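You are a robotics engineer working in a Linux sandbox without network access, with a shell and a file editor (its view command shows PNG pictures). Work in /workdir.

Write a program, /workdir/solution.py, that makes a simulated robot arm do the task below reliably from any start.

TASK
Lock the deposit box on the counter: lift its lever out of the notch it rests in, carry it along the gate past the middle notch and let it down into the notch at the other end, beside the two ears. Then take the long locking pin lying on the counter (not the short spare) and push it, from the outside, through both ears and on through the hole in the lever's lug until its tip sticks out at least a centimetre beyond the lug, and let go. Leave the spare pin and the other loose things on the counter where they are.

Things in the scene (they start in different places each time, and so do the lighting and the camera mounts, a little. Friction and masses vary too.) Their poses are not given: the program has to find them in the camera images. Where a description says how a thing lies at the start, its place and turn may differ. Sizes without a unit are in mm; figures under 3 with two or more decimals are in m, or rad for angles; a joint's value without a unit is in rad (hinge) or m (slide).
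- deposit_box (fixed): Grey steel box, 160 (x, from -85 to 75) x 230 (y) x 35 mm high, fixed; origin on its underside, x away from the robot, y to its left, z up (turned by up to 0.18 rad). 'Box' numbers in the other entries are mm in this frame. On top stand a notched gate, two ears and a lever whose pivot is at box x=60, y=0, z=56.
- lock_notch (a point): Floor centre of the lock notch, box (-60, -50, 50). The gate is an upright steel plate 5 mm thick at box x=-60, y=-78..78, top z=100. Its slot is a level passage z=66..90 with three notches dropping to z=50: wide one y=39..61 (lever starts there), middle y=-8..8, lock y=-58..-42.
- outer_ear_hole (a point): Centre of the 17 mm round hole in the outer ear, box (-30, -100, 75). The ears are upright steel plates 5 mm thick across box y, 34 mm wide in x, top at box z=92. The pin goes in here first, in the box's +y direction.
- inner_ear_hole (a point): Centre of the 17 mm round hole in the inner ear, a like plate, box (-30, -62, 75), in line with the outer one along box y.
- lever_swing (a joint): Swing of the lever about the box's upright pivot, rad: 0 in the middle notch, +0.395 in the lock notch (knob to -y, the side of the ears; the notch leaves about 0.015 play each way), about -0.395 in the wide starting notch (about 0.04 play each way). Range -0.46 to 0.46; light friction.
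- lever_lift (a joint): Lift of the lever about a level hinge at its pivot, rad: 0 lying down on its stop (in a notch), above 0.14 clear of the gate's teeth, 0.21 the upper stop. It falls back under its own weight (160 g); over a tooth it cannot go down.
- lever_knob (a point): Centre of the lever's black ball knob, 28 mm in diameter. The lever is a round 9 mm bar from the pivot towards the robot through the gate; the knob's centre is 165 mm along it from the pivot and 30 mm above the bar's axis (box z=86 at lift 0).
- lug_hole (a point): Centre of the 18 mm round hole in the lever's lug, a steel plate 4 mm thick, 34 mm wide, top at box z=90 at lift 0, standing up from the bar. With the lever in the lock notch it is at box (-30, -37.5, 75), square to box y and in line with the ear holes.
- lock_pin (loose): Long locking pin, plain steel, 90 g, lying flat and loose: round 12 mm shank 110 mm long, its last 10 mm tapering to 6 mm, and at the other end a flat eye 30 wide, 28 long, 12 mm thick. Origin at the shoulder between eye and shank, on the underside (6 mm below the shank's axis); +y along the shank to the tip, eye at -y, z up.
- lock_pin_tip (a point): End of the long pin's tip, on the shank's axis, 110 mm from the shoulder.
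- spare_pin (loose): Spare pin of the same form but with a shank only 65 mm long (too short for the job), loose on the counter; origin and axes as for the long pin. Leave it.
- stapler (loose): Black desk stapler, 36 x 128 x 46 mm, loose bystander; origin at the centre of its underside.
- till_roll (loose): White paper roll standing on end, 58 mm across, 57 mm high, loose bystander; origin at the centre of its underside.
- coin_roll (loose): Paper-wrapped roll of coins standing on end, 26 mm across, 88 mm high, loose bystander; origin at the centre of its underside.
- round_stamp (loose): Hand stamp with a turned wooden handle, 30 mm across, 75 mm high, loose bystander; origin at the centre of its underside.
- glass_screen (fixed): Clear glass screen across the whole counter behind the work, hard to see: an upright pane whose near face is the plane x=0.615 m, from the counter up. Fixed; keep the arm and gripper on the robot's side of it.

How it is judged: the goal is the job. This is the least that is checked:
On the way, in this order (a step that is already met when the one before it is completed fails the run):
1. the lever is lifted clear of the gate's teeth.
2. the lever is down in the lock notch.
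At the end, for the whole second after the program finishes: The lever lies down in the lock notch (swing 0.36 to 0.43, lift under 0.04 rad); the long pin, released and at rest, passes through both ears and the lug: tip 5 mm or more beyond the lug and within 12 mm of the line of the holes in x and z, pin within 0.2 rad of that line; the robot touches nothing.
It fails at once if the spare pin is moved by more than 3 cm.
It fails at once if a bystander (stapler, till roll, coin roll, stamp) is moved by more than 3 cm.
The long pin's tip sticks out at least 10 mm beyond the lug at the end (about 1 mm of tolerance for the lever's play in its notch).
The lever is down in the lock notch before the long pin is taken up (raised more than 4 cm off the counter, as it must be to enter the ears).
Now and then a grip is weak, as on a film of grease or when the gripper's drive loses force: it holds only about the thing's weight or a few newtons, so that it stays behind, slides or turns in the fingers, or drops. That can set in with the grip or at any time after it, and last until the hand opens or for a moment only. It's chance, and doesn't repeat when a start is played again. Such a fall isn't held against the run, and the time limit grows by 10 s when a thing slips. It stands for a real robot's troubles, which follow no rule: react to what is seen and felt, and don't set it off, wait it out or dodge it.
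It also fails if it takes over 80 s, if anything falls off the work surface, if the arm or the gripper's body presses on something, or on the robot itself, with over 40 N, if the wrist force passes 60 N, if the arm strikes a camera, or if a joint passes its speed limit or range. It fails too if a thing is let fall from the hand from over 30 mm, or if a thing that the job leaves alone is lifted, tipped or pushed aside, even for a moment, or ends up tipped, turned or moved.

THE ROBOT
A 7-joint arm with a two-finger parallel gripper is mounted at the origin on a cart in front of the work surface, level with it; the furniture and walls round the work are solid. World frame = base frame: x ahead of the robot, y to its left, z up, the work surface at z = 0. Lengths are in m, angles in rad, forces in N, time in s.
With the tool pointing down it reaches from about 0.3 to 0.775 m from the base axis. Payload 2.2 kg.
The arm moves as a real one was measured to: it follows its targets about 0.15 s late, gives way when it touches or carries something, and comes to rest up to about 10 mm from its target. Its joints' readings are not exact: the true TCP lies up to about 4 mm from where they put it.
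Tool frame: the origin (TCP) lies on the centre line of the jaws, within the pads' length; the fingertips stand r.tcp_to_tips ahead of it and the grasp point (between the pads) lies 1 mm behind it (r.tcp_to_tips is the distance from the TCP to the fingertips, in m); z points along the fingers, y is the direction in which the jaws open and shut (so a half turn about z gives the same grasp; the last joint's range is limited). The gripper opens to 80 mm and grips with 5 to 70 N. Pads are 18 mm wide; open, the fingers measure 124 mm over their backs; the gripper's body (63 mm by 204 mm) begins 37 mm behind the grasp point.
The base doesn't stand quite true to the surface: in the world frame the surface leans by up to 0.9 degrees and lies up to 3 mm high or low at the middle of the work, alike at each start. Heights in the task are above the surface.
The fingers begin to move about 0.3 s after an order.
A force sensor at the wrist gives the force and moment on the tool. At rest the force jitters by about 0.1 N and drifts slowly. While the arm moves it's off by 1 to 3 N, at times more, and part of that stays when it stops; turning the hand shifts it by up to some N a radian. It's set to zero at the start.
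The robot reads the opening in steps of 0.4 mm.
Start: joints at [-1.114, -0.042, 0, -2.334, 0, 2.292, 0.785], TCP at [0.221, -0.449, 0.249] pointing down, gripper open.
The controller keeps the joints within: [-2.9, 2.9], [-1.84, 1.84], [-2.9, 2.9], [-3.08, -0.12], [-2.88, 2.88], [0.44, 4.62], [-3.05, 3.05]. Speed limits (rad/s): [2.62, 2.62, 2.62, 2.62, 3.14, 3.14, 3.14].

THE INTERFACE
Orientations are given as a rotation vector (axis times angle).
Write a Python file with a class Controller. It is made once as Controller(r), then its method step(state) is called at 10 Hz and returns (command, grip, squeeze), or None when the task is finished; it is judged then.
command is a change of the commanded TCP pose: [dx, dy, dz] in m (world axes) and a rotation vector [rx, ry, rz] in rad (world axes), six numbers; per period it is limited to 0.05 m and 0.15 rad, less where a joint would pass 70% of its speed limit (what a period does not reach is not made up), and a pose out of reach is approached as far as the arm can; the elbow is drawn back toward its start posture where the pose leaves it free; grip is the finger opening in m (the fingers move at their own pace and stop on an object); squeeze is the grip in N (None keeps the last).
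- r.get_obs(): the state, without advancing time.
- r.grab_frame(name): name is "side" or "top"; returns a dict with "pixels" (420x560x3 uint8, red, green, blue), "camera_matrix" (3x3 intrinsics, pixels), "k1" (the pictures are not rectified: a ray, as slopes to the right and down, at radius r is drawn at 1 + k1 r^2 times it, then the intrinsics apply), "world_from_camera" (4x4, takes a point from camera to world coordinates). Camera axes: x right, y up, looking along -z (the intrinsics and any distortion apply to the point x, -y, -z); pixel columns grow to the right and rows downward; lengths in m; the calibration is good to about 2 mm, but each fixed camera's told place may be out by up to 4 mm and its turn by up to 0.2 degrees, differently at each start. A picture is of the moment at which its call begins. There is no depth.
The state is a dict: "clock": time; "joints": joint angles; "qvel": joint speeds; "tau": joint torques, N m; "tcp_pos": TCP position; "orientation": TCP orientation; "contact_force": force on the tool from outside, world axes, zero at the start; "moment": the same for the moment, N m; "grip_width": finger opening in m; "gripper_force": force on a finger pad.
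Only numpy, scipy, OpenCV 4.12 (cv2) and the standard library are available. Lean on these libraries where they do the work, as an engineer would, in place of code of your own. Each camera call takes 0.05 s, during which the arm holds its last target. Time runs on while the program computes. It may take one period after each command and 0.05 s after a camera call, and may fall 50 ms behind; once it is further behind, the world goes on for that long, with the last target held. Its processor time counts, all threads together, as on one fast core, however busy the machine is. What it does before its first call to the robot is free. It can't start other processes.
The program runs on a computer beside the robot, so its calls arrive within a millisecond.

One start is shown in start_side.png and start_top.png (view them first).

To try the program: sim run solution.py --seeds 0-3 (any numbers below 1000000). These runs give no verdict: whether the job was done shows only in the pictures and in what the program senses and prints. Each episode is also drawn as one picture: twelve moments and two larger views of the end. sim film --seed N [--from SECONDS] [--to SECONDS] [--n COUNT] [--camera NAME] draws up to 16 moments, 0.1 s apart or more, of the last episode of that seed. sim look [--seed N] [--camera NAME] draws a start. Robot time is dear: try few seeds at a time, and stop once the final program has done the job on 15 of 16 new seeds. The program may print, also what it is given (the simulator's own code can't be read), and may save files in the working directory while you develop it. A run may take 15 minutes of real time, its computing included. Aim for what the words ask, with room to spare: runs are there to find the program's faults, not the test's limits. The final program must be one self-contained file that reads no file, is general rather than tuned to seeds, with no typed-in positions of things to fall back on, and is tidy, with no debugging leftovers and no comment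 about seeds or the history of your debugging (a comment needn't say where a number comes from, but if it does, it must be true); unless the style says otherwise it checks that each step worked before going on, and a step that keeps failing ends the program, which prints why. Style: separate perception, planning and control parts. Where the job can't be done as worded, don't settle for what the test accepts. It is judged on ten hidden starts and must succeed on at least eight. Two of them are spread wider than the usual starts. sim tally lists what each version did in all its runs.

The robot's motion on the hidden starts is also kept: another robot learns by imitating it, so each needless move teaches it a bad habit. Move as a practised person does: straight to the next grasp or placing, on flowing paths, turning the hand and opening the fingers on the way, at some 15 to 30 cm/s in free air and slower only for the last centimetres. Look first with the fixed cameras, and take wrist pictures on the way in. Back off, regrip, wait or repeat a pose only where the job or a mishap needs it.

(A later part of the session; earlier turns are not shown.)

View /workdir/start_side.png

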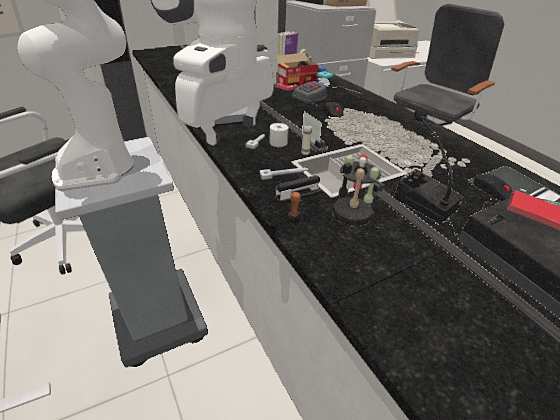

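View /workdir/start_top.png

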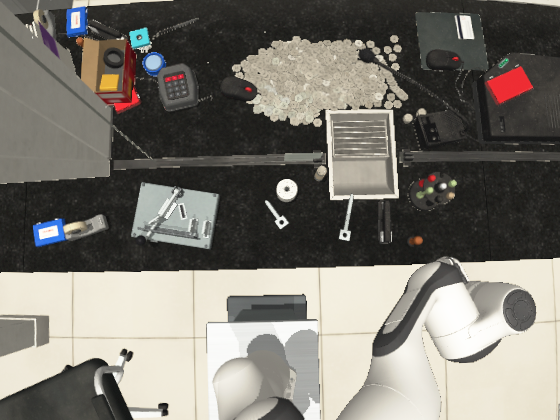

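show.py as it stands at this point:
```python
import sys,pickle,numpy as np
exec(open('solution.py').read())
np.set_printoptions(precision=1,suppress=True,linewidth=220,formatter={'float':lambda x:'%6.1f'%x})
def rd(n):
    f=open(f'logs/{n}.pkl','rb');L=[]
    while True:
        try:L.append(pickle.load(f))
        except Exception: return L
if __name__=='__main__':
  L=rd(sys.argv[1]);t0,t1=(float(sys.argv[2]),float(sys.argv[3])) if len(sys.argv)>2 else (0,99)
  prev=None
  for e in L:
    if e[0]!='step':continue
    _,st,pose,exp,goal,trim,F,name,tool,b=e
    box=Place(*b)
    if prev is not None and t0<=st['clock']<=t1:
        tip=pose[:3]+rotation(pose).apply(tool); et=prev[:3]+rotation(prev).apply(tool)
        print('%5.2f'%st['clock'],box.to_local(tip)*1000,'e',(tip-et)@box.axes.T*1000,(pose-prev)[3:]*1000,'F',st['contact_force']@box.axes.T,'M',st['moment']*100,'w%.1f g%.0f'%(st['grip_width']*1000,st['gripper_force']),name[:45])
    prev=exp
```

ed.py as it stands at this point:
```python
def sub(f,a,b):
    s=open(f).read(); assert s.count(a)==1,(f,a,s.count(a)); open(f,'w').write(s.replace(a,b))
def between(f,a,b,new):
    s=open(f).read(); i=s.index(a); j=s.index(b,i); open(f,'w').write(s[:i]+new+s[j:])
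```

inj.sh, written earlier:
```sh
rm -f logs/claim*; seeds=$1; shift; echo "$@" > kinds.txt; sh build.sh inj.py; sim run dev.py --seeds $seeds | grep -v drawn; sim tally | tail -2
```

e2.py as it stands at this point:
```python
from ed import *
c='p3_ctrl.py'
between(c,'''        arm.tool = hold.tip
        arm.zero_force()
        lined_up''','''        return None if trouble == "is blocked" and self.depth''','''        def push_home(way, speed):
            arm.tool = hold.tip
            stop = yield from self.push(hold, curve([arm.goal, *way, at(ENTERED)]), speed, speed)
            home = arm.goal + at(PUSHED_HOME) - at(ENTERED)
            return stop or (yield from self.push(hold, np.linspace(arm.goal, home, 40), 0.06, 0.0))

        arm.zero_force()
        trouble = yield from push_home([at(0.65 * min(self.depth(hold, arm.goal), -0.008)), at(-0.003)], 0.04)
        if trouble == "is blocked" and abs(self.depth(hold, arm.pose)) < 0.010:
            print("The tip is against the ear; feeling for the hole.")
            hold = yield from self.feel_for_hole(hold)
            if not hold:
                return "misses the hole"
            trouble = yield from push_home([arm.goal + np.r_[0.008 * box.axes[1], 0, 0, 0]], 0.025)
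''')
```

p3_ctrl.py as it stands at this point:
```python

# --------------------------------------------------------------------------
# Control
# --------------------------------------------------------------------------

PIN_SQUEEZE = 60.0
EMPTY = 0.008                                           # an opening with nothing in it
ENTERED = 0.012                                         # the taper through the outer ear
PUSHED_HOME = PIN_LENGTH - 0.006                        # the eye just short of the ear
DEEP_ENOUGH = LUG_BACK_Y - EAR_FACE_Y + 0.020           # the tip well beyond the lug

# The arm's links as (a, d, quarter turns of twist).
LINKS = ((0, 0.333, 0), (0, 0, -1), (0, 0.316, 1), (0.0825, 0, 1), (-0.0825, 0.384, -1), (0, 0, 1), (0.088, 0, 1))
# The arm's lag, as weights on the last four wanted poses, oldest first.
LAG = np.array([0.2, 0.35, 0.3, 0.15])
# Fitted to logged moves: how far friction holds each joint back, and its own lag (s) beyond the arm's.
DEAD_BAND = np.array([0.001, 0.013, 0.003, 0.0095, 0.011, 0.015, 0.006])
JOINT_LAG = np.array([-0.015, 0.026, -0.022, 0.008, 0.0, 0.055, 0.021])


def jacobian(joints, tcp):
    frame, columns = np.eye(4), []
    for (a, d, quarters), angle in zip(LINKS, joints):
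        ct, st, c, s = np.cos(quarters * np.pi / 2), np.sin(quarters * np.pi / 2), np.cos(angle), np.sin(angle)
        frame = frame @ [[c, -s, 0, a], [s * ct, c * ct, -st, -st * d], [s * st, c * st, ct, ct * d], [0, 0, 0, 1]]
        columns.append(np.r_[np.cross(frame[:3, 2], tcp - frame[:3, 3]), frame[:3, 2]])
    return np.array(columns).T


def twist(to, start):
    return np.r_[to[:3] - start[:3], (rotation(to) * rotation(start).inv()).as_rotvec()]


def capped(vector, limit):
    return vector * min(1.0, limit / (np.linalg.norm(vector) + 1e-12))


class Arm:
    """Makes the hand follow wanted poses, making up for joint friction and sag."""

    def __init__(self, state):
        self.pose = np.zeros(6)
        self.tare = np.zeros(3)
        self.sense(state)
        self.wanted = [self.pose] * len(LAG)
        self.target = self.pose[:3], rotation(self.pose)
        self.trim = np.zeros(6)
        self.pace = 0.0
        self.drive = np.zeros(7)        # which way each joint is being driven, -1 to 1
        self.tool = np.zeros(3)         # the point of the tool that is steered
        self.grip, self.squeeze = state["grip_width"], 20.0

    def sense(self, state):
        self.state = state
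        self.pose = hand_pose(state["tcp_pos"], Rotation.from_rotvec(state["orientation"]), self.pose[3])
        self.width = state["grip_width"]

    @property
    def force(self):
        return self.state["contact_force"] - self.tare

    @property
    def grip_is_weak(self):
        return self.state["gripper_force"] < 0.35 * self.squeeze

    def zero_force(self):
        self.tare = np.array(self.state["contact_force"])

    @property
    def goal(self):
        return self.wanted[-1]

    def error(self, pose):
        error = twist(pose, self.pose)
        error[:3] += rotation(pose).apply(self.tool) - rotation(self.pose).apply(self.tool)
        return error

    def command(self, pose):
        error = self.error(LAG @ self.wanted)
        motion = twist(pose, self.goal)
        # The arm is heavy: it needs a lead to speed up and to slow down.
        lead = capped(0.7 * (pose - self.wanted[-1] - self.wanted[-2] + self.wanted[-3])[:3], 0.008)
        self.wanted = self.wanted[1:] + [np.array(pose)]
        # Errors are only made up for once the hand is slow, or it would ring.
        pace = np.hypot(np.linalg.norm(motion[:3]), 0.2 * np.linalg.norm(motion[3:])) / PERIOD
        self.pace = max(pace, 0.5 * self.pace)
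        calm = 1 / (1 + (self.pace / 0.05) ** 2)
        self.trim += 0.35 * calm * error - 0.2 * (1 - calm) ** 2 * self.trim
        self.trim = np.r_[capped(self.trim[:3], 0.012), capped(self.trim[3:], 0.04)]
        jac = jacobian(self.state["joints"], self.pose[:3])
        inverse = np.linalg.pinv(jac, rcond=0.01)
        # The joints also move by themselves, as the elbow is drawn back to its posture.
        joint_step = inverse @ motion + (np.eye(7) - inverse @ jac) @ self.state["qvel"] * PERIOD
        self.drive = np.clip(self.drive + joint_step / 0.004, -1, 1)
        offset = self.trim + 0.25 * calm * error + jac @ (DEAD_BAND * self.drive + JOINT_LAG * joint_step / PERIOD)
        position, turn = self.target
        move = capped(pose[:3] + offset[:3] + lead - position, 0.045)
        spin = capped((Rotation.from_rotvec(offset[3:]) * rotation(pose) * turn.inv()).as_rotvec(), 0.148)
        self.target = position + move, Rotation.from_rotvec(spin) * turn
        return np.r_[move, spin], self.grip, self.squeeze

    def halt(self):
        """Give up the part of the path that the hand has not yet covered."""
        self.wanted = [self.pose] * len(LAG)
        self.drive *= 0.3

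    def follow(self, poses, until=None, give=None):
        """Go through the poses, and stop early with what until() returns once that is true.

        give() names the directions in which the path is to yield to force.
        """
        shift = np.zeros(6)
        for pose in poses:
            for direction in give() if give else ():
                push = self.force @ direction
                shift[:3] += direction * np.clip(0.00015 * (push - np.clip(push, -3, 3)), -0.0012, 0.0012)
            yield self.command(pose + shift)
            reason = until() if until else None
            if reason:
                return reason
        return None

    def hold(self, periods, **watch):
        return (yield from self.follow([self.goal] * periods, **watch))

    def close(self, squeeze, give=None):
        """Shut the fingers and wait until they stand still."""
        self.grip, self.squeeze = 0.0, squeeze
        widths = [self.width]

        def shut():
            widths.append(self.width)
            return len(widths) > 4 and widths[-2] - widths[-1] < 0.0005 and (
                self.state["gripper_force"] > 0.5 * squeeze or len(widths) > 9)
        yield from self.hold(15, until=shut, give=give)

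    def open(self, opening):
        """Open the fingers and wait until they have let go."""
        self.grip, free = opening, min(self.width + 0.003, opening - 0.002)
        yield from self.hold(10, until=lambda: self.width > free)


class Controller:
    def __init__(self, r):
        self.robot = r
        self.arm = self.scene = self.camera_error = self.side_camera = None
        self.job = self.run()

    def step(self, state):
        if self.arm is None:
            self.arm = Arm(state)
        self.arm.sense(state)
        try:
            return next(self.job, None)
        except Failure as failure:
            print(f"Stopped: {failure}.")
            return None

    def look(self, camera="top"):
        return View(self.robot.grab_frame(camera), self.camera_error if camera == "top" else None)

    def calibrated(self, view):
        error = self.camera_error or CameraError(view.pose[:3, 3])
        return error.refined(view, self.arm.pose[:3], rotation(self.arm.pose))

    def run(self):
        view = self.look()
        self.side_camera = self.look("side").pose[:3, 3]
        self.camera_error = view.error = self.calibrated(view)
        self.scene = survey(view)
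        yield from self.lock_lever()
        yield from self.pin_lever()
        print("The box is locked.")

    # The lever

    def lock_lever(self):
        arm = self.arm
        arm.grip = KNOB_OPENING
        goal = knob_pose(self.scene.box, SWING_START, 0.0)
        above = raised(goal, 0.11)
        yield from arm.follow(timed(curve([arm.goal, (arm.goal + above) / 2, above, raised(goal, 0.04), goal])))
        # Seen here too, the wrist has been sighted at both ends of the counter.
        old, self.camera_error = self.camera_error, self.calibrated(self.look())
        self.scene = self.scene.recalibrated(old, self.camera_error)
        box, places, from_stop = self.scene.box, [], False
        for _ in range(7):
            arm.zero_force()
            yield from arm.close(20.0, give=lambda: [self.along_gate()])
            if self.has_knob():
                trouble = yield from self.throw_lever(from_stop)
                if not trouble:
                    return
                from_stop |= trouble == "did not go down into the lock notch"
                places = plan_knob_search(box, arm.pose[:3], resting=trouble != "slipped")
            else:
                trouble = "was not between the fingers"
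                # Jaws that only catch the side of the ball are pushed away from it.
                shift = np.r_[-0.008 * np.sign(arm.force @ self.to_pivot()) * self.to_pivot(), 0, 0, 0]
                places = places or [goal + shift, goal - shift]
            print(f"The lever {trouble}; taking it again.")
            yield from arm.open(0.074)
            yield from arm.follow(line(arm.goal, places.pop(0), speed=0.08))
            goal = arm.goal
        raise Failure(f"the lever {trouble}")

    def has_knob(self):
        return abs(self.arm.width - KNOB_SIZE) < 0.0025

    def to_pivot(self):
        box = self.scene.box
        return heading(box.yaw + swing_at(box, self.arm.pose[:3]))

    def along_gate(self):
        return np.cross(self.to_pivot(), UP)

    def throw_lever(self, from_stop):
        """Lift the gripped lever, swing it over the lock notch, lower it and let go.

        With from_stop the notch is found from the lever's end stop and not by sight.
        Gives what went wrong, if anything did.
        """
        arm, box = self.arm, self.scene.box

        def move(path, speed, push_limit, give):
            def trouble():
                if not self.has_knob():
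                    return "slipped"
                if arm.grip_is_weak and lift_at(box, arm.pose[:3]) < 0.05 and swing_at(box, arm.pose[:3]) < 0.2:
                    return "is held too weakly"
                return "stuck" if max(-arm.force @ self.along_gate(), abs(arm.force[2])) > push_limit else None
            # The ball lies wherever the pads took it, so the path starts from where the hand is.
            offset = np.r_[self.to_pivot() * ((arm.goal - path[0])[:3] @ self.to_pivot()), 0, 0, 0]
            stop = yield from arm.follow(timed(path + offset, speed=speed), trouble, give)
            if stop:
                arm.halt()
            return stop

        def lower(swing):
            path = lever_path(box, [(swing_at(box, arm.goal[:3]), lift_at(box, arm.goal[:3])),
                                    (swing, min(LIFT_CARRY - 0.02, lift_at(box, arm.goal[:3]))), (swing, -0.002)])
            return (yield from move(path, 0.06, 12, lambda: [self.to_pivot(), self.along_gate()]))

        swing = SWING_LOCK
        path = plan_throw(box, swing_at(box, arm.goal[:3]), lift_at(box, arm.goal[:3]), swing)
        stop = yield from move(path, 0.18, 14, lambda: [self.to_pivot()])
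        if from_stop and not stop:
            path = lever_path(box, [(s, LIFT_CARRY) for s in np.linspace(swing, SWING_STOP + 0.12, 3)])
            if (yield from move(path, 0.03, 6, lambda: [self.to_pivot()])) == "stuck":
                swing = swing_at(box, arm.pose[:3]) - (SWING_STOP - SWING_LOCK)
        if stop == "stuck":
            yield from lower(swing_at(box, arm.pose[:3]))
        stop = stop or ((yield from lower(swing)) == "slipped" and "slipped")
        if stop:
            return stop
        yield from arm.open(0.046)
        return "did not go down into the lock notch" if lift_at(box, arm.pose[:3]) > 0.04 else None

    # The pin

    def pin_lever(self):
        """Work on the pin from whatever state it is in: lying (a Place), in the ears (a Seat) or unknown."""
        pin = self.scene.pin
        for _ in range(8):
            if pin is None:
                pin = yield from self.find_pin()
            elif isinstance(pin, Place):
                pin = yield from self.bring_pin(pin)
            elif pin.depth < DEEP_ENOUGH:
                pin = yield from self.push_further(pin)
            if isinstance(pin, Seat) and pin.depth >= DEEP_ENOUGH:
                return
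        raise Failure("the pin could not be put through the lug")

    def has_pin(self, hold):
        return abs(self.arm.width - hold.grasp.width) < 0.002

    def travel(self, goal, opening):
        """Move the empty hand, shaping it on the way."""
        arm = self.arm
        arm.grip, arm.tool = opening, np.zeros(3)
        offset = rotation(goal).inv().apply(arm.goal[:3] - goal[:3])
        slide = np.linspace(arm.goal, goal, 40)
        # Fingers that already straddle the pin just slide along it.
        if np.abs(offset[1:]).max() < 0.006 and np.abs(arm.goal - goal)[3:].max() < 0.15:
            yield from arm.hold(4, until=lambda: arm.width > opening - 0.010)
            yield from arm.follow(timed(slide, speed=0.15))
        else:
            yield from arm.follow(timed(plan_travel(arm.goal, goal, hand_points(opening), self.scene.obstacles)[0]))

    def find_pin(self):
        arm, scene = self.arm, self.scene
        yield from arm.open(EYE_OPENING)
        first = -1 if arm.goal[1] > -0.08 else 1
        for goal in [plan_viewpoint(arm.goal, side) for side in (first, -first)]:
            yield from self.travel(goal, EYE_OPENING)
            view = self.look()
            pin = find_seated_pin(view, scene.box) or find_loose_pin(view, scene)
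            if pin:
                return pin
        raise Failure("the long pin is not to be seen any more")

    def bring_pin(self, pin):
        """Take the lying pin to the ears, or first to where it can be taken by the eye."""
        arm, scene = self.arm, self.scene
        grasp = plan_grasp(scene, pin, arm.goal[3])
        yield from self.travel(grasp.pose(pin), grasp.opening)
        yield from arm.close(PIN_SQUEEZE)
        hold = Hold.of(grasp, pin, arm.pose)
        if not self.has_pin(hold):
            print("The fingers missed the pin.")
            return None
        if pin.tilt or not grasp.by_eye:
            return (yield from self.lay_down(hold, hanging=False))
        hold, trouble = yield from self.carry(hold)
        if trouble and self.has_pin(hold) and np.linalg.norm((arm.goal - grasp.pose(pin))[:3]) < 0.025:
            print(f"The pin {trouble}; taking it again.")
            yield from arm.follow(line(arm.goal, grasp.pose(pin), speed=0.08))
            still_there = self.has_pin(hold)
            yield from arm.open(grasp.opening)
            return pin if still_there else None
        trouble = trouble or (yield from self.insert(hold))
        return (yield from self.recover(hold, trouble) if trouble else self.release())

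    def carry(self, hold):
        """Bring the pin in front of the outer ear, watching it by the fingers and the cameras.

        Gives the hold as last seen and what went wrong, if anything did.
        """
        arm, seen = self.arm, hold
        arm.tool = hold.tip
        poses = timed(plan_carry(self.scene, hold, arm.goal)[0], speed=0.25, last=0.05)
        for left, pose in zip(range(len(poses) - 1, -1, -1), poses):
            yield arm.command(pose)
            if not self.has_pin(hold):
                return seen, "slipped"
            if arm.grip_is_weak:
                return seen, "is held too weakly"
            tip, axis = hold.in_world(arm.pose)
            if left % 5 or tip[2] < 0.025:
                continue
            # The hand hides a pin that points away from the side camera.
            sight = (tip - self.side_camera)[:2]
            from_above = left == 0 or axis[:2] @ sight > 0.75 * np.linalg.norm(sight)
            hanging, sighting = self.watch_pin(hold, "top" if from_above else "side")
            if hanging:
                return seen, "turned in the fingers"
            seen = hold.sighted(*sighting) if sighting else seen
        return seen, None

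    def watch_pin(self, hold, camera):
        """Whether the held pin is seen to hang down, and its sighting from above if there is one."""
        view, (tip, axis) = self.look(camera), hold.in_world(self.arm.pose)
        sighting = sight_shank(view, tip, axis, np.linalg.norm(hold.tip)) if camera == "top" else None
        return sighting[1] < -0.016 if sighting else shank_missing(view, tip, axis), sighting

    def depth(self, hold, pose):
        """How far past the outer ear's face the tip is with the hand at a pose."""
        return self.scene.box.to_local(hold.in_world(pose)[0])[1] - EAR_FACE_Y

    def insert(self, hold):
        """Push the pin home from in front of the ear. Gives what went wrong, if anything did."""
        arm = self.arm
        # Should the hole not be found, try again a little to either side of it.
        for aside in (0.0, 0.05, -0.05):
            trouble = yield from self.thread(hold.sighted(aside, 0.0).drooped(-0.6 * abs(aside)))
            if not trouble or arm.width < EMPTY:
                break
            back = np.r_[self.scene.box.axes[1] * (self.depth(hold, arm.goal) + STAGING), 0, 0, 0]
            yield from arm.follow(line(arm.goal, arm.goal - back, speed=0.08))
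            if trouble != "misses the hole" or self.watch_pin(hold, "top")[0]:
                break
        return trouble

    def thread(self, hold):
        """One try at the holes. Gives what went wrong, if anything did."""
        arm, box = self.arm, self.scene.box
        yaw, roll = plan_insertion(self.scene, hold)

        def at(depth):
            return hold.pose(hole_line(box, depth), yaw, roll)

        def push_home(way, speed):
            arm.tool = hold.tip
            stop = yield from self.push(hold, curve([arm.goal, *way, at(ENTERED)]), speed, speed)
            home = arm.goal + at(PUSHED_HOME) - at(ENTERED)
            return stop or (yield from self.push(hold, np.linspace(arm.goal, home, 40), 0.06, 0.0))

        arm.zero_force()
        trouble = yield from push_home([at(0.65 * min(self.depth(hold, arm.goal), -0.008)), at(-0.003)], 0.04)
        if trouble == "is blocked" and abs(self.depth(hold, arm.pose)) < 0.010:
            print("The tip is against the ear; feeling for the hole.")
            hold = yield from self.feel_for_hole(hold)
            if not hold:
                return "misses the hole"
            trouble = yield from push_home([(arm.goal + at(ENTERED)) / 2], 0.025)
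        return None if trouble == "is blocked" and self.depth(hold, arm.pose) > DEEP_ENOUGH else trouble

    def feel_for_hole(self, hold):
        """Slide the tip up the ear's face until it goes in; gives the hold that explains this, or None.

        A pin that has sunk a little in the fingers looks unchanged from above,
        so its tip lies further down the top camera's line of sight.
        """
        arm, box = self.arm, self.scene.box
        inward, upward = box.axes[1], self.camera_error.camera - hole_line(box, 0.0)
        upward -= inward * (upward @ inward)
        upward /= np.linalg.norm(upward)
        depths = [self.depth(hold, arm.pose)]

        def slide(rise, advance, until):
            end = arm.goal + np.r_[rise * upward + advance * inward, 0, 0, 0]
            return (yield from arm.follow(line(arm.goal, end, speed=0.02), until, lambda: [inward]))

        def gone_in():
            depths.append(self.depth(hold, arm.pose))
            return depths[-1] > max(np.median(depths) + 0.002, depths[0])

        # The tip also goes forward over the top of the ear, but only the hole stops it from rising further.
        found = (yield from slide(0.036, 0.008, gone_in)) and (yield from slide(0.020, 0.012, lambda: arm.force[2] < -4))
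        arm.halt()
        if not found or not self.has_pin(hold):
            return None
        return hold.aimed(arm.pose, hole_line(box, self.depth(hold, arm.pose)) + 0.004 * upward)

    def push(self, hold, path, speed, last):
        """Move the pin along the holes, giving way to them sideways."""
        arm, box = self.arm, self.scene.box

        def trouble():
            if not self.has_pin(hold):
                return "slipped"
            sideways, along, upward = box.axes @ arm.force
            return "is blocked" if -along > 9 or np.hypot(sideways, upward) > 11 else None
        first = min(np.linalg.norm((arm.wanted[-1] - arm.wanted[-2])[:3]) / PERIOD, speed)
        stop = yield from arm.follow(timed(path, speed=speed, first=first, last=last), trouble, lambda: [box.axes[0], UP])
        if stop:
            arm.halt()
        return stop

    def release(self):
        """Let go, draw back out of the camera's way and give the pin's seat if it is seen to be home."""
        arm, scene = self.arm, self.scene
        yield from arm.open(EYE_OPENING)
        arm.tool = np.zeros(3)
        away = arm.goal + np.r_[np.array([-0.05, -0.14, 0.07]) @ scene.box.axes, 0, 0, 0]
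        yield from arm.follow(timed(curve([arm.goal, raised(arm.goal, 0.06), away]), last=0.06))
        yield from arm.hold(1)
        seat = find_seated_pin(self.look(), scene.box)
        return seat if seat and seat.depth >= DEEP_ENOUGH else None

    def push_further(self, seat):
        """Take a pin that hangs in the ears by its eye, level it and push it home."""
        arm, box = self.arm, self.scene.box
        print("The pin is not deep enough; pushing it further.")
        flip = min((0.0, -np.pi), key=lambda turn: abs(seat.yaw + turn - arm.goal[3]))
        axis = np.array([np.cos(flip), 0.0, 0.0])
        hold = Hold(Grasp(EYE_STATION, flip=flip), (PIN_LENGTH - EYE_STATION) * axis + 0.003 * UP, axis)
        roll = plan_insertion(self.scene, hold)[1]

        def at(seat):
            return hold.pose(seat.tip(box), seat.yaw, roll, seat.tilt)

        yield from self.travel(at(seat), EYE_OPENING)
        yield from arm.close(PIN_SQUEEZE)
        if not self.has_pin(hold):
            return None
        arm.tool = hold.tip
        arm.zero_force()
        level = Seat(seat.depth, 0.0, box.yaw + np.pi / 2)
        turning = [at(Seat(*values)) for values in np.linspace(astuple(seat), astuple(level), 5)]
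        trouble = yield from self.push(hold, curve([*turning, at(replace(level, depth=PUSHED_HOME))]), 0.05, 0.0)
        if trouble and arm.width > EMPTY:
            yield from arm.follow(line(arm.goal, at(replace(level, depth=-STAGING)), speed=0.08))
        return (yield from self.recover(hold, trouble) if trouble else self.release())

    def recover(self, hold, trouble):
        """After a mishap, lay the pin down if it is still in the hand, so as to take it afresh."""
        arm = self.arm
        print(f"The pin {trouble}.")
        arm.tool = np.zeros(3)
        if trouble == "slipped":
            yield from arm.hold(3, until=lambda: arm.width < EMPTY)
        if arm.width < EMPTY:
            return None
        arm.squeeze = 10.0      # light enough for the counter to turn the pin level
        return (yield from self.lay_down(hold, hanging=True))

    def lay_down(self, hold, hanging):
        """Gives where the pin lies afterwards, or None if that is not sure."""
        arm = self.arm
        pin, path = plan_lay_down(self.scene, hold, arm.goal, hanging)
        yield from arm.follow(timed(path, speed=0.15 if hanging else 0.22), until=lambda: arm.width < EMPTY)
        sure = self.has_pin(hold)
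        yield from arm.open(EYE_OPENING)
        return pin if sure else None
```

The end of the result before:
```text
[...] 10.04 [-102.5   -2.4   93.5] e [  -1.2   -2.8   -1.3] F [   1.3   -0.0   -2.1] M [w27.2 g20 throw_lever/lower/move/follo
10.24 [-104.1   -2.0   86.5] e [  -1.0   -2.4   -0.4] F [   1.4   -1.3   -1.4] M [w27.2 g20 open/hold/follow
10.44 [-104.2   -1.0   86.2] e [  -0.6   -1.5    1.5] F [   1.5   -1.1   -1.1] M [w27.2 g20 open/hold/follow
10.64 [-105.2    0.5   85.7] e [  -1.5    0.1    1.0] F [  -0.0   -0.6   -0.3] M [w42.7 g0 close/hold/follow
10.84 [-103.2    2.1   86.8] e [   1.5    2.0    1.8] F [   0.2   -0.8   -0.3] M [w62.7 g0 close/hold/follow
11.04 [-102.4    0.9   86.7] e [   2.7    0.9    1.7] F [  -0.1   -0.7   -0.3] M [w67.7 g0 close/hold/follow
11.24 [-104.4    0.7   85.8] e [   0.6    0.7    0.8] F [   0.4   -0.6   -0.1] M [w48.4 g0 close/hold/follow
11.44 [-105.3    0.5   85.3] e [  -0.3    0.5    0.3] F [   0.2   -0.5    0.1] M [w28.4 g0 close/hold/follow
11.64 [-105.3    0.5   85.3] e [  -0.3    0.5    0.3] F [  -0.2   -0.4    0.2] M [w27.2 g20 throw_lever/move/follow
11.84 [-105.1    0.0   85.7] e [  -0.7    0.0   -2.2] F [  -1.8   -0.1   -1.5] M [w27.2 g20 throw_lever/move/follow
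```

```bash
cd /workdir; for n in 30 32 27 26 14; do python3 show.py $n 5 9 | grep throw_lever | cut -c1-54,78-105,128-165 | head -22; echo; done
```

```text
 5.78 [ -90.4   65.8   87.1] e [   3.1    0.7    2.1] F [   4.4   -0.2    3.1] M [w27.2 g20 throw_lever/move/follow
 5.88 [ -90.4   66.0   86.9] e [   3.0    1.0    1.3] F [   4.2   -0.2    4.9] M [w27.2 g20 throw_lever/move/follow
 5.98 [ -90.3   65.9   87.0] e [   2.6    1.1   -1.2] F [   3.2    0.3    4.2] M [w27.2 g20 throw_lever/move/follow
 6.08 [ -90.1   64.6   89.5] e [   1.5    0.4   -4.2] F [   1.8    1.1   -2.3] M [w27.2 g20 throw_lever/move/follow
 6.18 [ -88.8   63.8   96.8] e [   0.9    0.4   -4.8] F [   1.6    2.0   -1.3] M [w27.2 g20 throw_lever/move/follow
 6.28 [ -86.9   62.8  104.9] e [   1.0    0.9   -3.9] F [   2.5    0.9   -1.4] M [w27.2 g20 throw_lever/move/follow
 6.38 [ -87.7   59.4  106.8] e [  -0.2    0.5   -6.6] F [   4.3    2.0   -1.7] M [w27.2 g20 throw_lever/move/follow
 6.48 [ -90.0   53.6  105.9] e [  -1.2    0.1   -9.1] F [   0.2    4.4    2.6] M [w27.2 g20 throw_lever/move/follow
 6.58 [ -91.6   46.0  108.2] e [  -0.3    1.3   -7.1] F [   0.8    2.6   -1.6] M [w27.2 g20 throw_lever/move/follow
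 6.68 [ -93.8   33.7  110.8] e [   0.2    0.1   -4.5] F [  -0.3    2.1   -3.1] M [w27.2 g20 throw_lever/move/follow
 6.78 [ -95.1   21.2  113.2] e [   1.0   -0.1   -2.1] F [  -0.3    2.1    0.2] M [w27.2 g20 throw_lever/move/follow
 6.88 [ -95.9    8.7  114.1] e [   1.4    0.1   -1.2] F [  -0.8    0.3   -0.9] M [w27.2 g20 throw_lever/move/follow
 6.98 [ -96.1   -4.3  113.8] e [   1.4   -0.2   -1.5] F [   0.8    0.9   -1.4] M [w27.2 g20 throw_lever/move/follow
 7.08 [ -95.3  -17.3  113.3] e [   1.3   -0.7   -2.0] F [   1.9    1.1   -2.3] M [w27.2 g20 throw_lever/move/follow

 5.72 [ -88.4   65.4   87.1] e [   3.1    1.5    2.1] F [   2.2    0.0    3.1] M [w27.2 g20 throw_lever/move/follow
 5.82 [ -88.4   65.6   86.8] e [   3.1    1.7    1.3] F [   2.1    0.6    4.9] M [w27.2 g20 throw_lever/move/follow
 5.92 [ -88.2   65.6   87.1] e [   2.7    1.9   -0.9] F [   0.8    1.3    3.2] M [w27.2 g20 throw_lever/move/follow
 6.02 [ -88.0   64.5   89.8] e [   1.7    1.3   -3.9] F [  -0.6    2.3   -1.8] M [w27.2 g20 throw_lever/move/follow
 6.12 [ -86.6   63.4   97.3] e [   1.1    1.1   -4.2] F [  -1.1    1.4   -0.1] M [w27.2 g20 throw_lever/move/follow
 6.22 [ -84.8   62.3  105.4] e [   1.2    1.5   -3.5] F [  -0.2    2.8    0.6] M [w27.2 g20 throw_lever/move/follow
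 6.32 [ -85.6   58.9  107.1] e [  -0.1    1.0   -6.2] F [   0.3    2.0   -1.6] M [w27.2 g20 throw_lever/move/follow
 6.42 [ -87.8   53.4  106.6] e [  -0.9    1.0   -8.4] F [  -0.5    2.3   -2.6] M [w27.2 g20 throw_lever/move/follow
 6.52 [ -89.8   45.2  108.2] e [  -0.4    1.5   -7.1] F [  -2.0    1.9   -1.5] M [w27.2 g20 throw_lever/move/follow
 6.62 [ -91.5   34.1  111.3] e [   0.6    1.5   -4.0] F [  -1.5    2.2   -1.0] M [w27.2 g20 throw_lever/move/follow
 6.72 [ -92.7   21.8  114.0] e [   1.5    1.5   -1.3] F [  -1.9    1.3    1.6] M [w27.2 g20 throw_lever/move/follow
 6.82 [ -93.5    9.1  114.8] e [   1.8    1.5   -0.5] F [  -2.4    1.7   -0.2] M [w27.2 g20 throw_lever/move/follow
 6.92 [ -93.7   -3.8  114.3] e [   1.7    1.3   -1.0] F [  -1.6    3.7    0.4] M [w27.2 g20 throw_lever/move/follow
 7.02 [ -92.9  -16.8  113.7] e [   1.7    0.8   -1.7] F [  -1.2    1.5   -0.9] M [w27.2 g20 throw_lever/move/follow
 7.12 [ -91.1  -28.5  113.4] e [   1.9    0.4   -1.9] F [  -1.0    1.1   -1.2] M [w27.2 g20 throw_lever/move/follow
 7.22 [ -89.1  -37.4  113.6] e [   1.9    1.2   -1.7] F [  -0.9    0.5   -0.6] M [w27.2 g20 throw_lever/move/follow
 7.32 [ -87.3  -43.7  113.6] e [   1.7    2.2   -1.7] F [   0.6    0.1   -1.6] M [w27.2 g20 throw_lever/move/follow
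 7.42 [ -85.5  -49.1  113.6] e [   1.8    2.2   -1.7] F [   2.5    0.1   -1.2] M [w27.2 g20 throw_lever/move/follow
 7.52 [ -84.0  -53.5  113.7] e [   1.9    2.0   -1.7] F [   2.8    1.7   -2.0] M [w27.2 g20 throw_lever/lower/move/follo
 7.62 [ -82.6  -57.0  113.8] e [   2.3    1.3   -1.2] F [   3.3    2.2   -1.4] M [w27.2 g20 throw_lever/lower/move/follo
 7.72 [ -82.4  -59.4  112.5] e [   2.4    0.6   -1.0] F [   9.6    4.7   -4.4] M [w27.2 g20 throw_lever/lower/move/follo
 7.82 [ -83.9  -60.2  107.6] e [   1.6    0.7   -2.6] F [  11.1    5.9   -4.7] M [w27.2 g20 throw_lever/lower/move/follo

 5.68 [ -89.7   63.5   87.9] e [   3.4    1.2    2.9] F [   1.7   -0.5    2.4] M [w27.2 g20 throw_lever/move/follow
 5.78 [ -89.7   63.7   87.7] e [   3.3    1.4    2.1] F [   2.3    0.0    3.8] M [w27.2 g20 throw_lever/move/follow
 5.88 [ -89.7   63.6   87.7] e [   2.8    1.4   -0.4] F [   0.0    0.5    4.4] M [w27.2 g20 throw_lever/move/follow
 5.98 [ -89.6   62.2   90.1] e [   1.7    0.6   -3.5] F [  -1.3    1.1   -1.4] M [w27.2 g20 throw_lever/move/follow
 6.08 [ -88.1   61.5   97.6] e [   1.3    0.7   -3.8] F [  -1.4    1.3   -1.3] M [w27.2 g20 throw_lever/move/follow
 6.18 [ -86.1   60.5  106.2] e [   1.5    1.1   -2.6] F [  -0.2    0.3   -0.4] M [w27.2 g20 throw_lever/move/follow
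 6.28 [ -86.8   57.3  107.9] e [   0.2    0.8   -5.4] F [   0.3    1.9   -1.4] M [w27.2 g20 throw_lever/move/follow
 6.38 [ -88.5   52.6  107.2] e [  -0.3    1.4   -7.8] F [  -0.9    3.1   -0.4] M [w27.2 g20 throw_lever/move/follow
 6.48 [ -90.6   44.0  108.7] e [  -0.1    1.3   -6.6] F [  -2.0    0.5   -1.8] M [w27.2 g20 throw_lever/move/follow
 6.58 [ -92.6   32.1  111.2] e [   0.5    0.3   -4.1] F [  -2.2    1.3   -1.3] M [w27.2 g20 throw_lever/move/follow
 6.68 [ -93.6   19.8  113.6] e [   1.5    0.3   -1.7] F [  -2.4    1.9   -0.9] M [w27.2 g20 throw_lever/move/follow
 6.78 [ -94.2    7.4  114.5] e [   1.9    0.4   -0.8] F [  -3.4   -0.1   -1.3] M [w27.2 g20 throw_lever/move/follow
 6.88 [ -94.3   -5.5  114.1] e [   1.9    0.2   -1.2] F [  -1.2    2.1   -2.9] M [w27.2 g20 throw_lever/move/follow
 6.98 [ -93.3  -18.3  113.5] e [   2.0   -0.4   -1.8] F [  -1.8    0.4   -2.0] M [w27.2 g20 throw_lever/move/follow
 7.08 [ -91.5  -29.8  113.4] e [   2.2   -0.7   -1.9] F [  -2.3   -0.7   -2.2] M [w27.2 g20 throw_lever/move/follow
 7.18 [ -89.4  -38.4  113.4] e [   2.3    0.2   -1.9] F [  -1.8   -0.1   -1.5] M [w27.2 g20 throw_lever/move/follow
 7.28 [ -87.7  -44.6  113.4] e [   2.1    1.3   -1.9] F [   0.4   -1.2   -1.4] M [w27.2 g20 throw_lever/move/follow
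 7.38 [ -85.9  -49.9  113.5] e [   2.1    1.3   -1.8] F [   1.7   -1.2   -2.4] M [w27.2 g20 throw_lever/move/follow
 7.48 [ -84.3  -54.1  113.7] e [   2.3    1.0   -1.6] F [   2.4   -0.1   -2.3] M [w27.2 g20 throw_lever/lower/move/follo
 7.58 [ -83.1  -57.4  113.9] e [   2.7    0.6   -1.1] F [   3.2   -0.6   -2.8] M [w27.2 g20 throw_lever/lower/move/follo
 7.68 [ -83.0  -59.3  112.8] e [   2.6    0.5   -0.6] F [   8.5    2.4   -4.8] M [w27.2 g20 throw_lever/lower/move/follo
 7.78 [ -84.7  -59.8  107.7] e [   1.6    1.1   -2.5] F [  11.3    2.5   -4.2] M [w27.2 g20 throw_lever/lower/move/follo

 5.31 [ -92.2   64.3   85.6] e [   2.0    0.4    0.6] F [  -1.5   -0.7    2.4] M [w27.2 g20 throw_lever/move/follow
 5.41 [ -92.1   64.6   85.5] e [   2.0    0.8   -0.1] F [  -0.7   -0.7    2.7] M [w27.2 g20 throw_lever/move/follow
 5.51 [ -91.9   64.7   86.0] e [   1.7    1.1   -2.1] F [  -1.2    0.5   -1.3] M [w27.2 g20 throw_lever/move/follow
 5.61 [ -91.1   64.3   89.7] e [   1.3    1.2   -3.9] F [  -5.1    1.4   -1.6] M [w27.2 g20 throw_lever/move/follow
 5.71 [ -88.6   64.3   99.5] e [   1.9    2.0   -2.0] F [  -5.0    3.2   -0.5] M [w27.2 g20 throw_lever/move/follow
 5.81 [ -85.6   63.5  109.8] e [   3.2    2.6    1.0] F [  -1.6    1.7   -0.1] M [w27.2 g20 throw_lever/move/follow
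 5.91 [ -87.0   59.0  111.5] e [   1.5    0.9   -1.8] F [   2.2    0.8   -0.8] M [w27.2 g20 throw_lever/move/follow
 6.01 [ -90.6   51.8  108.4] e [  -0.6   -1.0   -6.6] F [  -3.4    2.6   -0.6] M [w27.2 g20 throw_lever/move/follow
 6.11 [ -93.1   43.6  108.1] e [  -0.7   -0.7   -7.2] F [  -5.5    2.6    0.8] M [w27.2 g20 throw_lever/move/follow
 6.21 [ -94.9   32.7  110.6] e [   0.3   -0.5   -4.7] F [  -4.3    1.6   -1.2] M [w27.2 g20 throw_lever/move/follow
 6.31 [ -95.9   20.8  113.4] e [   1.5   -0.2   -1.9] F [  -1.5    3.2   -1.3] M [w27.2 g20 throw_lever/move/follow
 6.41 [ -96.4    8.5  114.8] e [   2.2    0.0   -0.5] F [  -0.9   -0.5   -0.9] M [w27.2 g20 throw_lever/move/follow
 6.51 [ -96.6   -4.3  114.7] e [   2.3   -0.1   -0.6] F [  -2.1   -0.1   -1.9] M [w27.2 g20 throw_lever/move/follow
 6.61 [ -95.8  -17.0  114.1] e [   2.2   -0.5   -1.2] F [  -2.0    0.0   -1.9] M [w27.2 g20 throw_lever/move/follow
 6.71 [ -94.2  -28.5  113.9] e [   2.2   -0.7   -1.4] F [   0.9    1.3   -0.4] M [w27.2 g20 throw_lever/move/follow
 6.81 [ -92.3  -37.0  114.2] e [   2.1    0.4   -1.1] F [   1.8   -0.5   -2.0] M [w27.2 g20 throw_lever/move/follow
 6.91 [ -90.5  -43.0  114.7] e [   1.9    1.7   -0.6] F [   1.9   -0.9   -2.7] M [w27.2 g20 throw_lever/move/follow
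 7.01 [ -88.6  -48.2  115.5] e [   2.2    1.8    0.2] F [   2.5    0.3   -2.9] M [w27.2 g20 throw_lever/move/follow
 7.11 [ -87.1  -52.4  116.1] e [   2.3    1.7    0.8] F [   4.5    0.6   -3.8] M [w27.2 g20 throw_lever/lower/move/follo
 7.21 [ -86.1  -55.6  115.6] e [   2.2    1.4    0.6] F [   5.6    0.9   -3.8] M [w27.2 g20 throw_lever/lower/move/follo
 7.31 [ -86.0  -57.8  113.6] e [   1.9    1.2    0.0] F [   2.5    0.9   -2.1] M [w27.2 g20 throw_lever/lower/move/follo
 7.41 [ -87.9  -58.6  107.8] e [   0.3    1.8   -2.5] F [   4.4    0.4   -2.7] M [w27.2 g20 throw_lever/lower/move/follo

 5.97 [ -91.0   67.0   84.8] e [   2.3    2.0   -0.2] F [   1.9    0.4    4.6] M [w27.2 g20 throw_lever/move/follow
 6.08 [ -90.8   67.3   84.8] e [   2.4    2.4   -0.7] F [   1.1    1.0    4.1] M [w27.2 g20 throw_lever/move/follow
 6.17 [ -90.7   67.0   85.6] e [   2.0    2.3   -2.5] F [   0.4    2.1   -0.8] M [w27.2 g20 throw_lever/move/follow
 6.28 [ -90.3   66.0   89.1] e [   1.2    1.9   -4.6] F [  -0.7    3.4   -1.3] M [w27.2 g20 throw_lever/move/follow
 6.38 [ -88.3   65.2   98.4] e [   1.3    1.9   -3.1] F [  -0.8    1.9    0.4] M [w27.2 g20 throw_lever/move/follow
 6.47 [ -86.3   63.3  107.2] e [   1.5    1.5   -1.7] F [   0.5    2.2   -0.5] M [w27.2 g20 throw_lever/move/follow
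 6.58 [ -87.5   58.9  108.8] e [  -0.2    0.0   -4.5] F [   1.6    1.6   -1.0] M [w27.2 g20 throw_lever/move/follow
 6.67 [ -89.5   53.5  108.2] e [  -0.8    0.1   -6.8] F [   1.4    3.0   -1.1] M [w27.2 g20 throw_lever/move/follow
 6.78 [ -91.5   45.4  109.1] e [  -0.4    0.7   -6.3] F [  -0.8    1.7   -1.5] M [w27.2 g20 throw_lever/move/follow
 6.88 [ -93.1   34.4  111.5] e [   0.8    0.9   -3.8] F [  -0.1    2.9   -0.1] M [w27.2 g20 throw_lever/move/follow
 6.97 [ -94.0   22.5  114.0] e [   2.0    1.3   -1.3] F [   0.1    2.0    0.0] M [w27.2 g20 throw_lever/move/follow
 7.08 [ -94.7    9.9  114.8] e [   2.5    1.4   -0.5] F [  -0.3    0.2   -2.8] M [w27.2 g20 throw_lever/move/follow
 7.17 [ -94.7   -3.0  114.4] e [   2.6    1.2   -0.9] F [   0.3    0.4   -0.4] M [w27.2 g20 throw_lever/move/follow
 7.28 [ -93.8  -16.0  113.8] e [   2.7    0.6   -1.6] F [   0.5    0.6   -1.0] M [w27.2 g20 throw_lever/move/follow
 7.38 [ -91.8  -27.9  113.6] e [   3.0    0.2   -1.8] F [   1.2    1.1   -2.3] M [w27.2 g20 throw_lever/move/follow
 7.47 [ -89.7  -36.8  113.7] e [   3.2    0.9   -1.6] F [   1.8    2.4   -2.1] M [w27.2 g20 throw_lever/move/follow
 7.58 [ -87.7  -43.4  113.8] e [   3.2    1.8   -1.5] F [   3.6    0.8   -2.2] M [w27.2 g20 throw_lever/move/follow
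 7.67 [ -85.9  -48.9  113.6] e [   3.2    1.7   -1.7] F [   2.5    1.1   -3.0] M [w27.2 g20 throw_lever/move/follow
 7.78 [ -84.2  -53.4  113.6] e [   3.5    1.2   -1.7] F [   3.5    1.7   -3.4] M [w27.2 g20 throw_lever/lower/move/follo
 7.88 [ -82.7  -57.3  113.6] e [   4.0    0.3   -1.3] F [   5.5    2.3   -2.6] M [w27.2 g20 throw_lever/lower/move/follo
 7.97 [ -82.5  -59.9  112.1] e [   4.0   -0.4   -1.3] F [  11.4    6.7   -5.1] M [w27.2 g20 throw_lever/lower/move/follo
 8.07 [ -84.0  -60.5  107.8] e [   3.0    0.2   -2.5] F [  12.9    6.2   -5.5] M [w27.2 g20 throw_lever/lower/move/follo
```

```bash
cd /workdir; cat > e5.py <<'E'
from ed import *
c='p3_ctrl.py'
sub(c,'''                return "stuck" if max(-arm.force @ self.along_gate(), abs(arm.force[2])) > push_limit else None
''','''                # A bump against the upper stop does no harm, so a push from above counts for less.
                push = max(-arm.force @ self.along_gate(), arm.force[2], -0.5 * arm.force[2])
                return "stuck" if push > push_limit else None
''')
sub(c,'stop = yield from move(path, 0.18, 14, lambda: [self.to_pivot()])','stop = yield from move(path, 0.18, 14, lambda: [self.to_pivot(), UP])')
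E
python3 e5.py; sh inj.sh 8,10,11,12 loose:3:40:0.0301 loose:12:40:0.0301 drop:14:3:0.036 pushloose:0.03:40:0.0301
```

```text
seed 8: ran (36.21 s, 1.16 s of it while the program computed)
  peaks (forces smoothed over 0.04 s; joint_speed as a share of its limit): {'wrist_N': 11.31, 'joint_speed': 0.43}
  printed:
    log 35
    inject drop:14:3:0.036
    at 17.475
    The pin is held too weakly.
    The pin is held too weakly.
    The box is locked.
seed 10: ran (32.7 s, 1.1 s of it while the program computed)
  peaks (forces smoothed over 0.04 s; joint_speed as a share of its limit): {'wrist_N': 11.93, 'joint_speed': 0.45}
  printed:
    log 33
    inject loose:3:40:0.0301
    at 12.3083
    The pin turned in the fingers.
    The fingers missed the pin.
    The box is locked.
seed 11: ran (33.66 s, 1.11 s of it while the program computed)
  peaks (forces smoothed over 0.04 s; joint_speed as a share of its limit): {'wrist_N': 10.73, 'joint_speed': 0.37}
  printed:
    log 34
    inject loose:12:40:0.0301
    at 12.65
    The pin slipped.
    The box is locked.
seed 12: ran (24.42 s, 0.82 s of it while the program computed)
  peaks (forces smoothed over 0.04 s; joint_speed as a share of its limit): {'wrist_N': 12.86, 'joint_speed': 0.37}
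  printed:
    log 36
    inject pushloose:0.03:40:0.0301
    at 20.275
    The box is locked.
4 run
version 15, dev.py: 4 runs, on seeds 8,10-12; peak wrist force 13 N, highest fall 41 mm, largest shift of a thing to be left alone 0 mm
The program as it stands hasn't run.
```

```bash
cd /workdir; sim film --seed 10 --from 12.2 --to 24 --n 16 --camera side; sim film --seed 11 --from 12.6 --to 24 --n 16 --camera side;  python3 show.py 33 12 26 | cut -c1-28,78-105,128-175 | awk 'NR%3==0'; echo;  python3 show.py 35 17 30 | cut -c1-28,78-105,128-175 | awk 'NR%3==0'
```

```text
picture: /workdir/pics/part_0_10.png
picture: /workdir/pics/part_1_11.png
12.21 [ 121.6 -266.4    6.0]F [  -0.2   -0.1    1.2] M [w29.5 g60 bring_pin/carry
12.51 [ 123.4 -265.8   25.6]F [  -1.0   -1.7   -1.5] M [w29.5 g60 bring_pin/carry
12.86 [ 125.3 -259.7   57.9]F [   0.3   -0.6   -0.1] M [w30.2 g60 bring_pin/carry
13.21 [ 137.4 -239.4   66.5]F [  -0.6   -0.5    0.1] M [w30.2 g60 bring_pin/carry
13.51 [ 136.2 -215.5   74.3]F [   0.2   -0.6    0.6] M [w30.2 g60 bring_pin/carry
13.86 [ 117.0 -190.7   75.0]F [   0.7   -0.8   -1.4] M [w30.2 g60 bring_pin/carry
14.16 [  -4.2 -253.7   79.5]F [   0.7   -1.7   -0.3] M [w30.2 g60 bring_pin/recover/lay_down/follow
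14.51 [ -23.4 -264.0   66.9]F [  -0.3   -0.0   -0.5] M [w30.2 g60 bring_pin/recover/lay_down/follow
14.81 [ -25.2 -276.8   37.8]F [   0.1   -0.8   -2.1] M [w30.2 g60 bring_pin/recover/lay_down/follow
15.11 [ -24.6 -278.4   22.3]F [   1.7   -0.7   -0.3] M [w30.2 g60 bring_pin/recover/lay_down/open/hold/f
15.41 [ -26.1 -282.8   12.2]F [   0.9   -0.6    0.3] M [w30.2 g0 bring_pin/recover/lay_down/open/hold/fo
15.71 [ -25.2 -279.5    9.8]F [   0.3   -0.8    0.4] M [w45.7 g0 bring_pin/close/hold/follow
16.01 [ -25.9 -280.8    8.9]F [   1.0   -1.1    0.2] M [w46.1 g0 bring_pin/close/hold/follow
16.31 [ -25.8 -280.7    8.9]F [   0.6   -0.7   -0.3] M [w20.4 g0 bring_pin/close/hold/follow
16.61 [ -25.3 -280.4    9.0]F [   0.7   -0.5    0.1] M [w0.4 g0 bring_pin/close/hold/follow
16.91 [ -25.2 -280.7    9.0]F [   0.9   -1.0    0.0] M [w0.4 g0 find_pin/open/hold/follow
17.21 [ -25.3 -280.6   10.5]F [   0.8   -0.1   -0.4] M [w16.3 g0 find_pin/travel/follow
17.51 [ -23.7 -284.2   38.7]F [   2.0    0.8   -1.0] M [w44.2 g0 find_pin/travel/follow
17.81 [ -23.2 -296.7  108.0]F [   1.4   -0.8    1.5] M [w46.1 g0 find_pin/travel/follow
18.11 [ -37.9 -321.7  164.9]F [  -0.3   -0.4    0.3] M [w46.1 g0 find_pin/travel/follow
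18.41 [ -56.6 -384.9  196.8]F [   0.9    0.7   -0.2] M [w46.1 g0 find_pin/travel/follow
18.71 [ -76.5 -462.2  207.9]F [   1.2    1.1   -0.3] M [w46.1 g0 find_pin/travel/follow
19.01 [ -96.5 -534.0  207.0]F [   1.0   -1.3   -0.9] M [w46.1 g0 find_pin/travel/follow
19.31 [-105.8 -571.6  207.2]F [   0.5   -1.6   -0.3] M [w46.1 g0 find_pin/travel/follow
19.90 [-107.7 -591.1  208.5]F [   0.6   -1.0   -0.1] M [w46.1 g0 bring_pin/travel/follow
20.20 [ -98.9 -578.5  209.2]F [   1.0   -1.9   -0.2] M [w46.1 g0 bring_pin/travel/follow
20.50 [ -84.6 -534.6  211.3]F [   2.1   -1.5    0.5] M [w46.1 g0 bring_pin/travel/follow
20.80 [ -69.2 -476.6  210.7]F [   2.0   -2.5   -1.7] M [w46.1 g0 bring_pin/travel/follow
21.10 [ -49.9 -413.6  209.0]F [   0.2   -0.8    2.0] M [w46.1 g0 bring_pin/travel/follow
21.40 [ -32.1 -351.9  207.1]F [   0.4   -1.2   -0.1] M [w46.1 g0 bring_pin/travel/follow
21.70 [ -18.5 -290.6  193.1]F [   0.0    0.8   -3.1] M [w46.1 g0 bring_pin/travel/follow
22.00 [   3.1 -233.7  168.5]F [  -0.2   -1.1    0.6] M [w46.1 g0 bring_pin/travel/follow
22.30 [  12.3 -201.4  111.6]F [   0.8   -1.3    2.6] M [w46.1 g0 bring_pin/travel/follow
22.60 [  17.4 -181.9   52.4]F [  -0.5    0.2   -0.7] M [w46.1 g0 bring_pin/travel/follow
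22.90 [  19.1 -178.4   27.3]F [  -0.1   -0.2   -0.5] M [w46.1 g0 bring_pin/travel/follow
23.20 [  21.7 -178.1   11.5]F [   0.2   -0.6   -0.8] M [w46.1 g0 bring_pin/close/hold/follow
23.50 [  23.7 -177.5   11.2]F [  -0.4   -0.3    0.6] M [w30.2 g0 bring_pin/close/hold/follow
23.80 [ 116.8 -254.7    6.0]F [  -0.5   -0.1    2.6] M [w29.5 g60 bring_pin/carry
24.10 [ 118.1 -256.3   24.7]F [   0.5   -0.8   -1.0] M [w29.5 g60 bring_pin/carry
24.40 [ 121.5 -248.0   59.2]F [  -0.0   -0.8    0.0] M [w29.5 g60 bring_pin/carry
24.75 [ 129.8 -225.8   65.6]F [   1.5   -1.2   -1.2] M [w29.5 g60 bring_pin/carry
25.05 [ 125.8 -202.8   73.0]F [   0.7   -0.6   -0.2] M [w29.5 g60 bring_pin/carry
25.40 [ 104.4 -179.9   73.4]F [   0.3   -0.9   -1.4] M [w29.5 g60 bring_pin/carry
25.75 [  67.3 -165.5   74.3]F [  -0.6   -1.9   -0.5] M [w29.5 g60 bring_pin/carry

17.27 [-148.1 -358.4   70.9]F [   3.4    1.4   -0.1] M [w29.5 g59 bring_pin/carry
17.57 [-177.4 -334.6   71.5]F [   1.3    0.5   -1.1] M [w29.5 g59 bring_pin/carry
17.93 [ -69.8 -269.0   78.5]F [   1.4   -1.0    0.1] M [w35.5 g0 bring_pin/recover/lay_down/follow
18.23 [ -54.9 -266.2   65.4]F [   2.6   -1.1    0.9] M [w29.9 g0 bring_pin/recover/lay_down/follow
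18.52 [ -48.8 -265.9   27.8]F [   1.2   -0.1   -0.4] M [w1.9 g0 bring_pin/recover/lay_down/open/hold/fol
18.82 [ -41.3 -262.7   25.5]F [   3.1    0.3    0.6] M [w0.4 g0 bring_pin/recover/lay_down/open/hold/fol
19.12 [ -44.9 -261.8   17.6]F [   2.0    0.1   -0.2] M [w26.1 g0 find_pin/travel/follow
19.43 [ -39.2 -263.6   38.9]F [   1.9    1.3    0.0] M [w45.7 g0 find_pin/travel/follow
19.73 [ -43.3 -274.2  114.9]F [   2.6    2.1    1.8] M [w46.1 g0 find_pin/travel/follow
20.02 [ -70.2 -301.7  166.2]F [   3.7    1.4    0.9] M [w46.1 g0 find_pin/travel/follow
20.32 [-111.5 -365.3  198.3]F [   2.8   -2.5    2.6] M [w46.1 g0 find_pin/travel/follow
20.62 [-161.2 -431.9  202.5]F [   3.5   -0.3    0.3] M [w46.1 g0 find_pin/travel/follow
20.93 [-204.6 -493.1  208.9]F [   2.1   -0.3    0.1] M [w46.1 g0 find_pin/travel/follow
21.23 [-228.1 -524.4  207.1]F [   2.6   -0.7    0.0] M [w46.1 g0 find_pin/travel/follow
21.81 [-237.2 -543.2  208.2]F [   2.5   -0.0   -0.1] M [w46.1 g0 bring_pin/travel/follow
22.11 [-223.0 -526.7  207.0]F [   0.9   -0.8   -1.1] M [w46.1 g0 bring_pin/travel/follow
22.41 [-188.4 -477.3  209.5]F [   1.8   -0.2    0.4] M [w46.1 g0 bring_pin/travel/follow
22.71 [-145.4 -408.3  208.7]F [   3.4   -0.2   -0.2] M [w46.1 g0 bring_pin/travel/follow
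23.01 [-110.9 -340.8  179.0]F [   3.6    1.4   -1.6] M [w46.1 g0 bring_pin/travel/follow
23.31 [ -90.0 -309.1  130.1]F [   2.7   -1.0    0.8] M [w46.1 g0 bring_pin/travel/follow
23.61 [ -74.5 -291.3   65.1]F [   1.7    0.7   -1.0] M [w46.1 g0 bring_pin/travel/follow
23.91 [ -67.4 -289.3   36.3]F [   2.5   -1.0   -0.5] M [w46.1 g0 bring_pin/travel/follow
24.21 [ -66.8 -286.6   14.3]F [   1.5    0.3   -0.3] M [w46.1 g0 bring_pin/close/hold/follow
24.51 [ -64.2 -288.4   11.2]F [   2.0    0.0   -0.0] M [w39.7 g0 bring_pin/close/hold/follow
24.81 [-188.1 -301.2    6.1]F [   1.7   -0.4    0.9] M [w29.5 g60 bring_pin/carry
25.11 [-187.2 -301.1   11.7]F [   3.0   -0.5   -2.8] M [w29.5 g60 bring_pin/carry
25.46 [-187.6 -294.3   59.3]F [   3.0    0.7   -0.3] M [w29.5 g60 bring_pin/carry
25.76 [ -54.1 -293.4   72.3]F [   2.5   -1.7   -0.0] M [w29.9 g10 bring_pin/recover/lay_down/follow
26.06 [ -52.8 -290.6   57.2]F [   2.3    0.3    0.3] M [w29.9 g10 bring_pin/recover/lay_down/follow
26.36 [ -43.6 -293.7   28.1]F [   1.7    0.6   -0.1] M [w29.9 g10 bring_pin/recover/lay_down/follow
26.66 [ -39.2 -295.4   18.0]F [   1.4    0.2   -0.0] M [w29.9 g10 bring_pin/recover/lay_down/open/hold/f
26.96 [ -36.6 -294.2   12.3]F [   1.5   -0.1    0.4] M [w35.9 g0 bring_pin/travel/hold/follow
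27.26 [ -37.9 -294.5    8.0]F [   0.6    1.2    3.6] M [w46.1 g2 bring_pin/close/hold/follow
27.56 [ -38.0 -294.5    8.0]F [   2.5    1.0    3.4] M [w46.1 g2 bring_pin/close/hold/follow
27.86 [ -39.1 -294.9    8.0]F [   2.7   -0.5    0.7] M [w29.5 g61 bring_pin/close/hold/follow
28.16 [-158.4 -260.6    9.2]F [   1.2   -0.9   -1.8] M [w29.5 g60 bring_pin/carry
28.46 [-152.3 -256.9   52.3]F [   1.2    0.6   -0.6] M [w29.5 g60 bring_pin/carry
28.81 [-152.3 -237.7   64.8]F [   0.8   -0.4   -0.9] M [w29.5 g60 bring_pin/carry
29.11 [-120.9 -210.1   74.5]F [   0.6    0.2   -1.2] M [w29.5 g60 bring_pin/carry
29.46 [ -80.4 -186.7   76.4]F [  -0.0   -0.9   -0.6] M [w29.5 g60 bring_pin/carry
29.81 [ -45.7 -175.3   76.1]F [  -1.1    0.3   -1.2] M [w29.5 g60 bring_pin/carry
```

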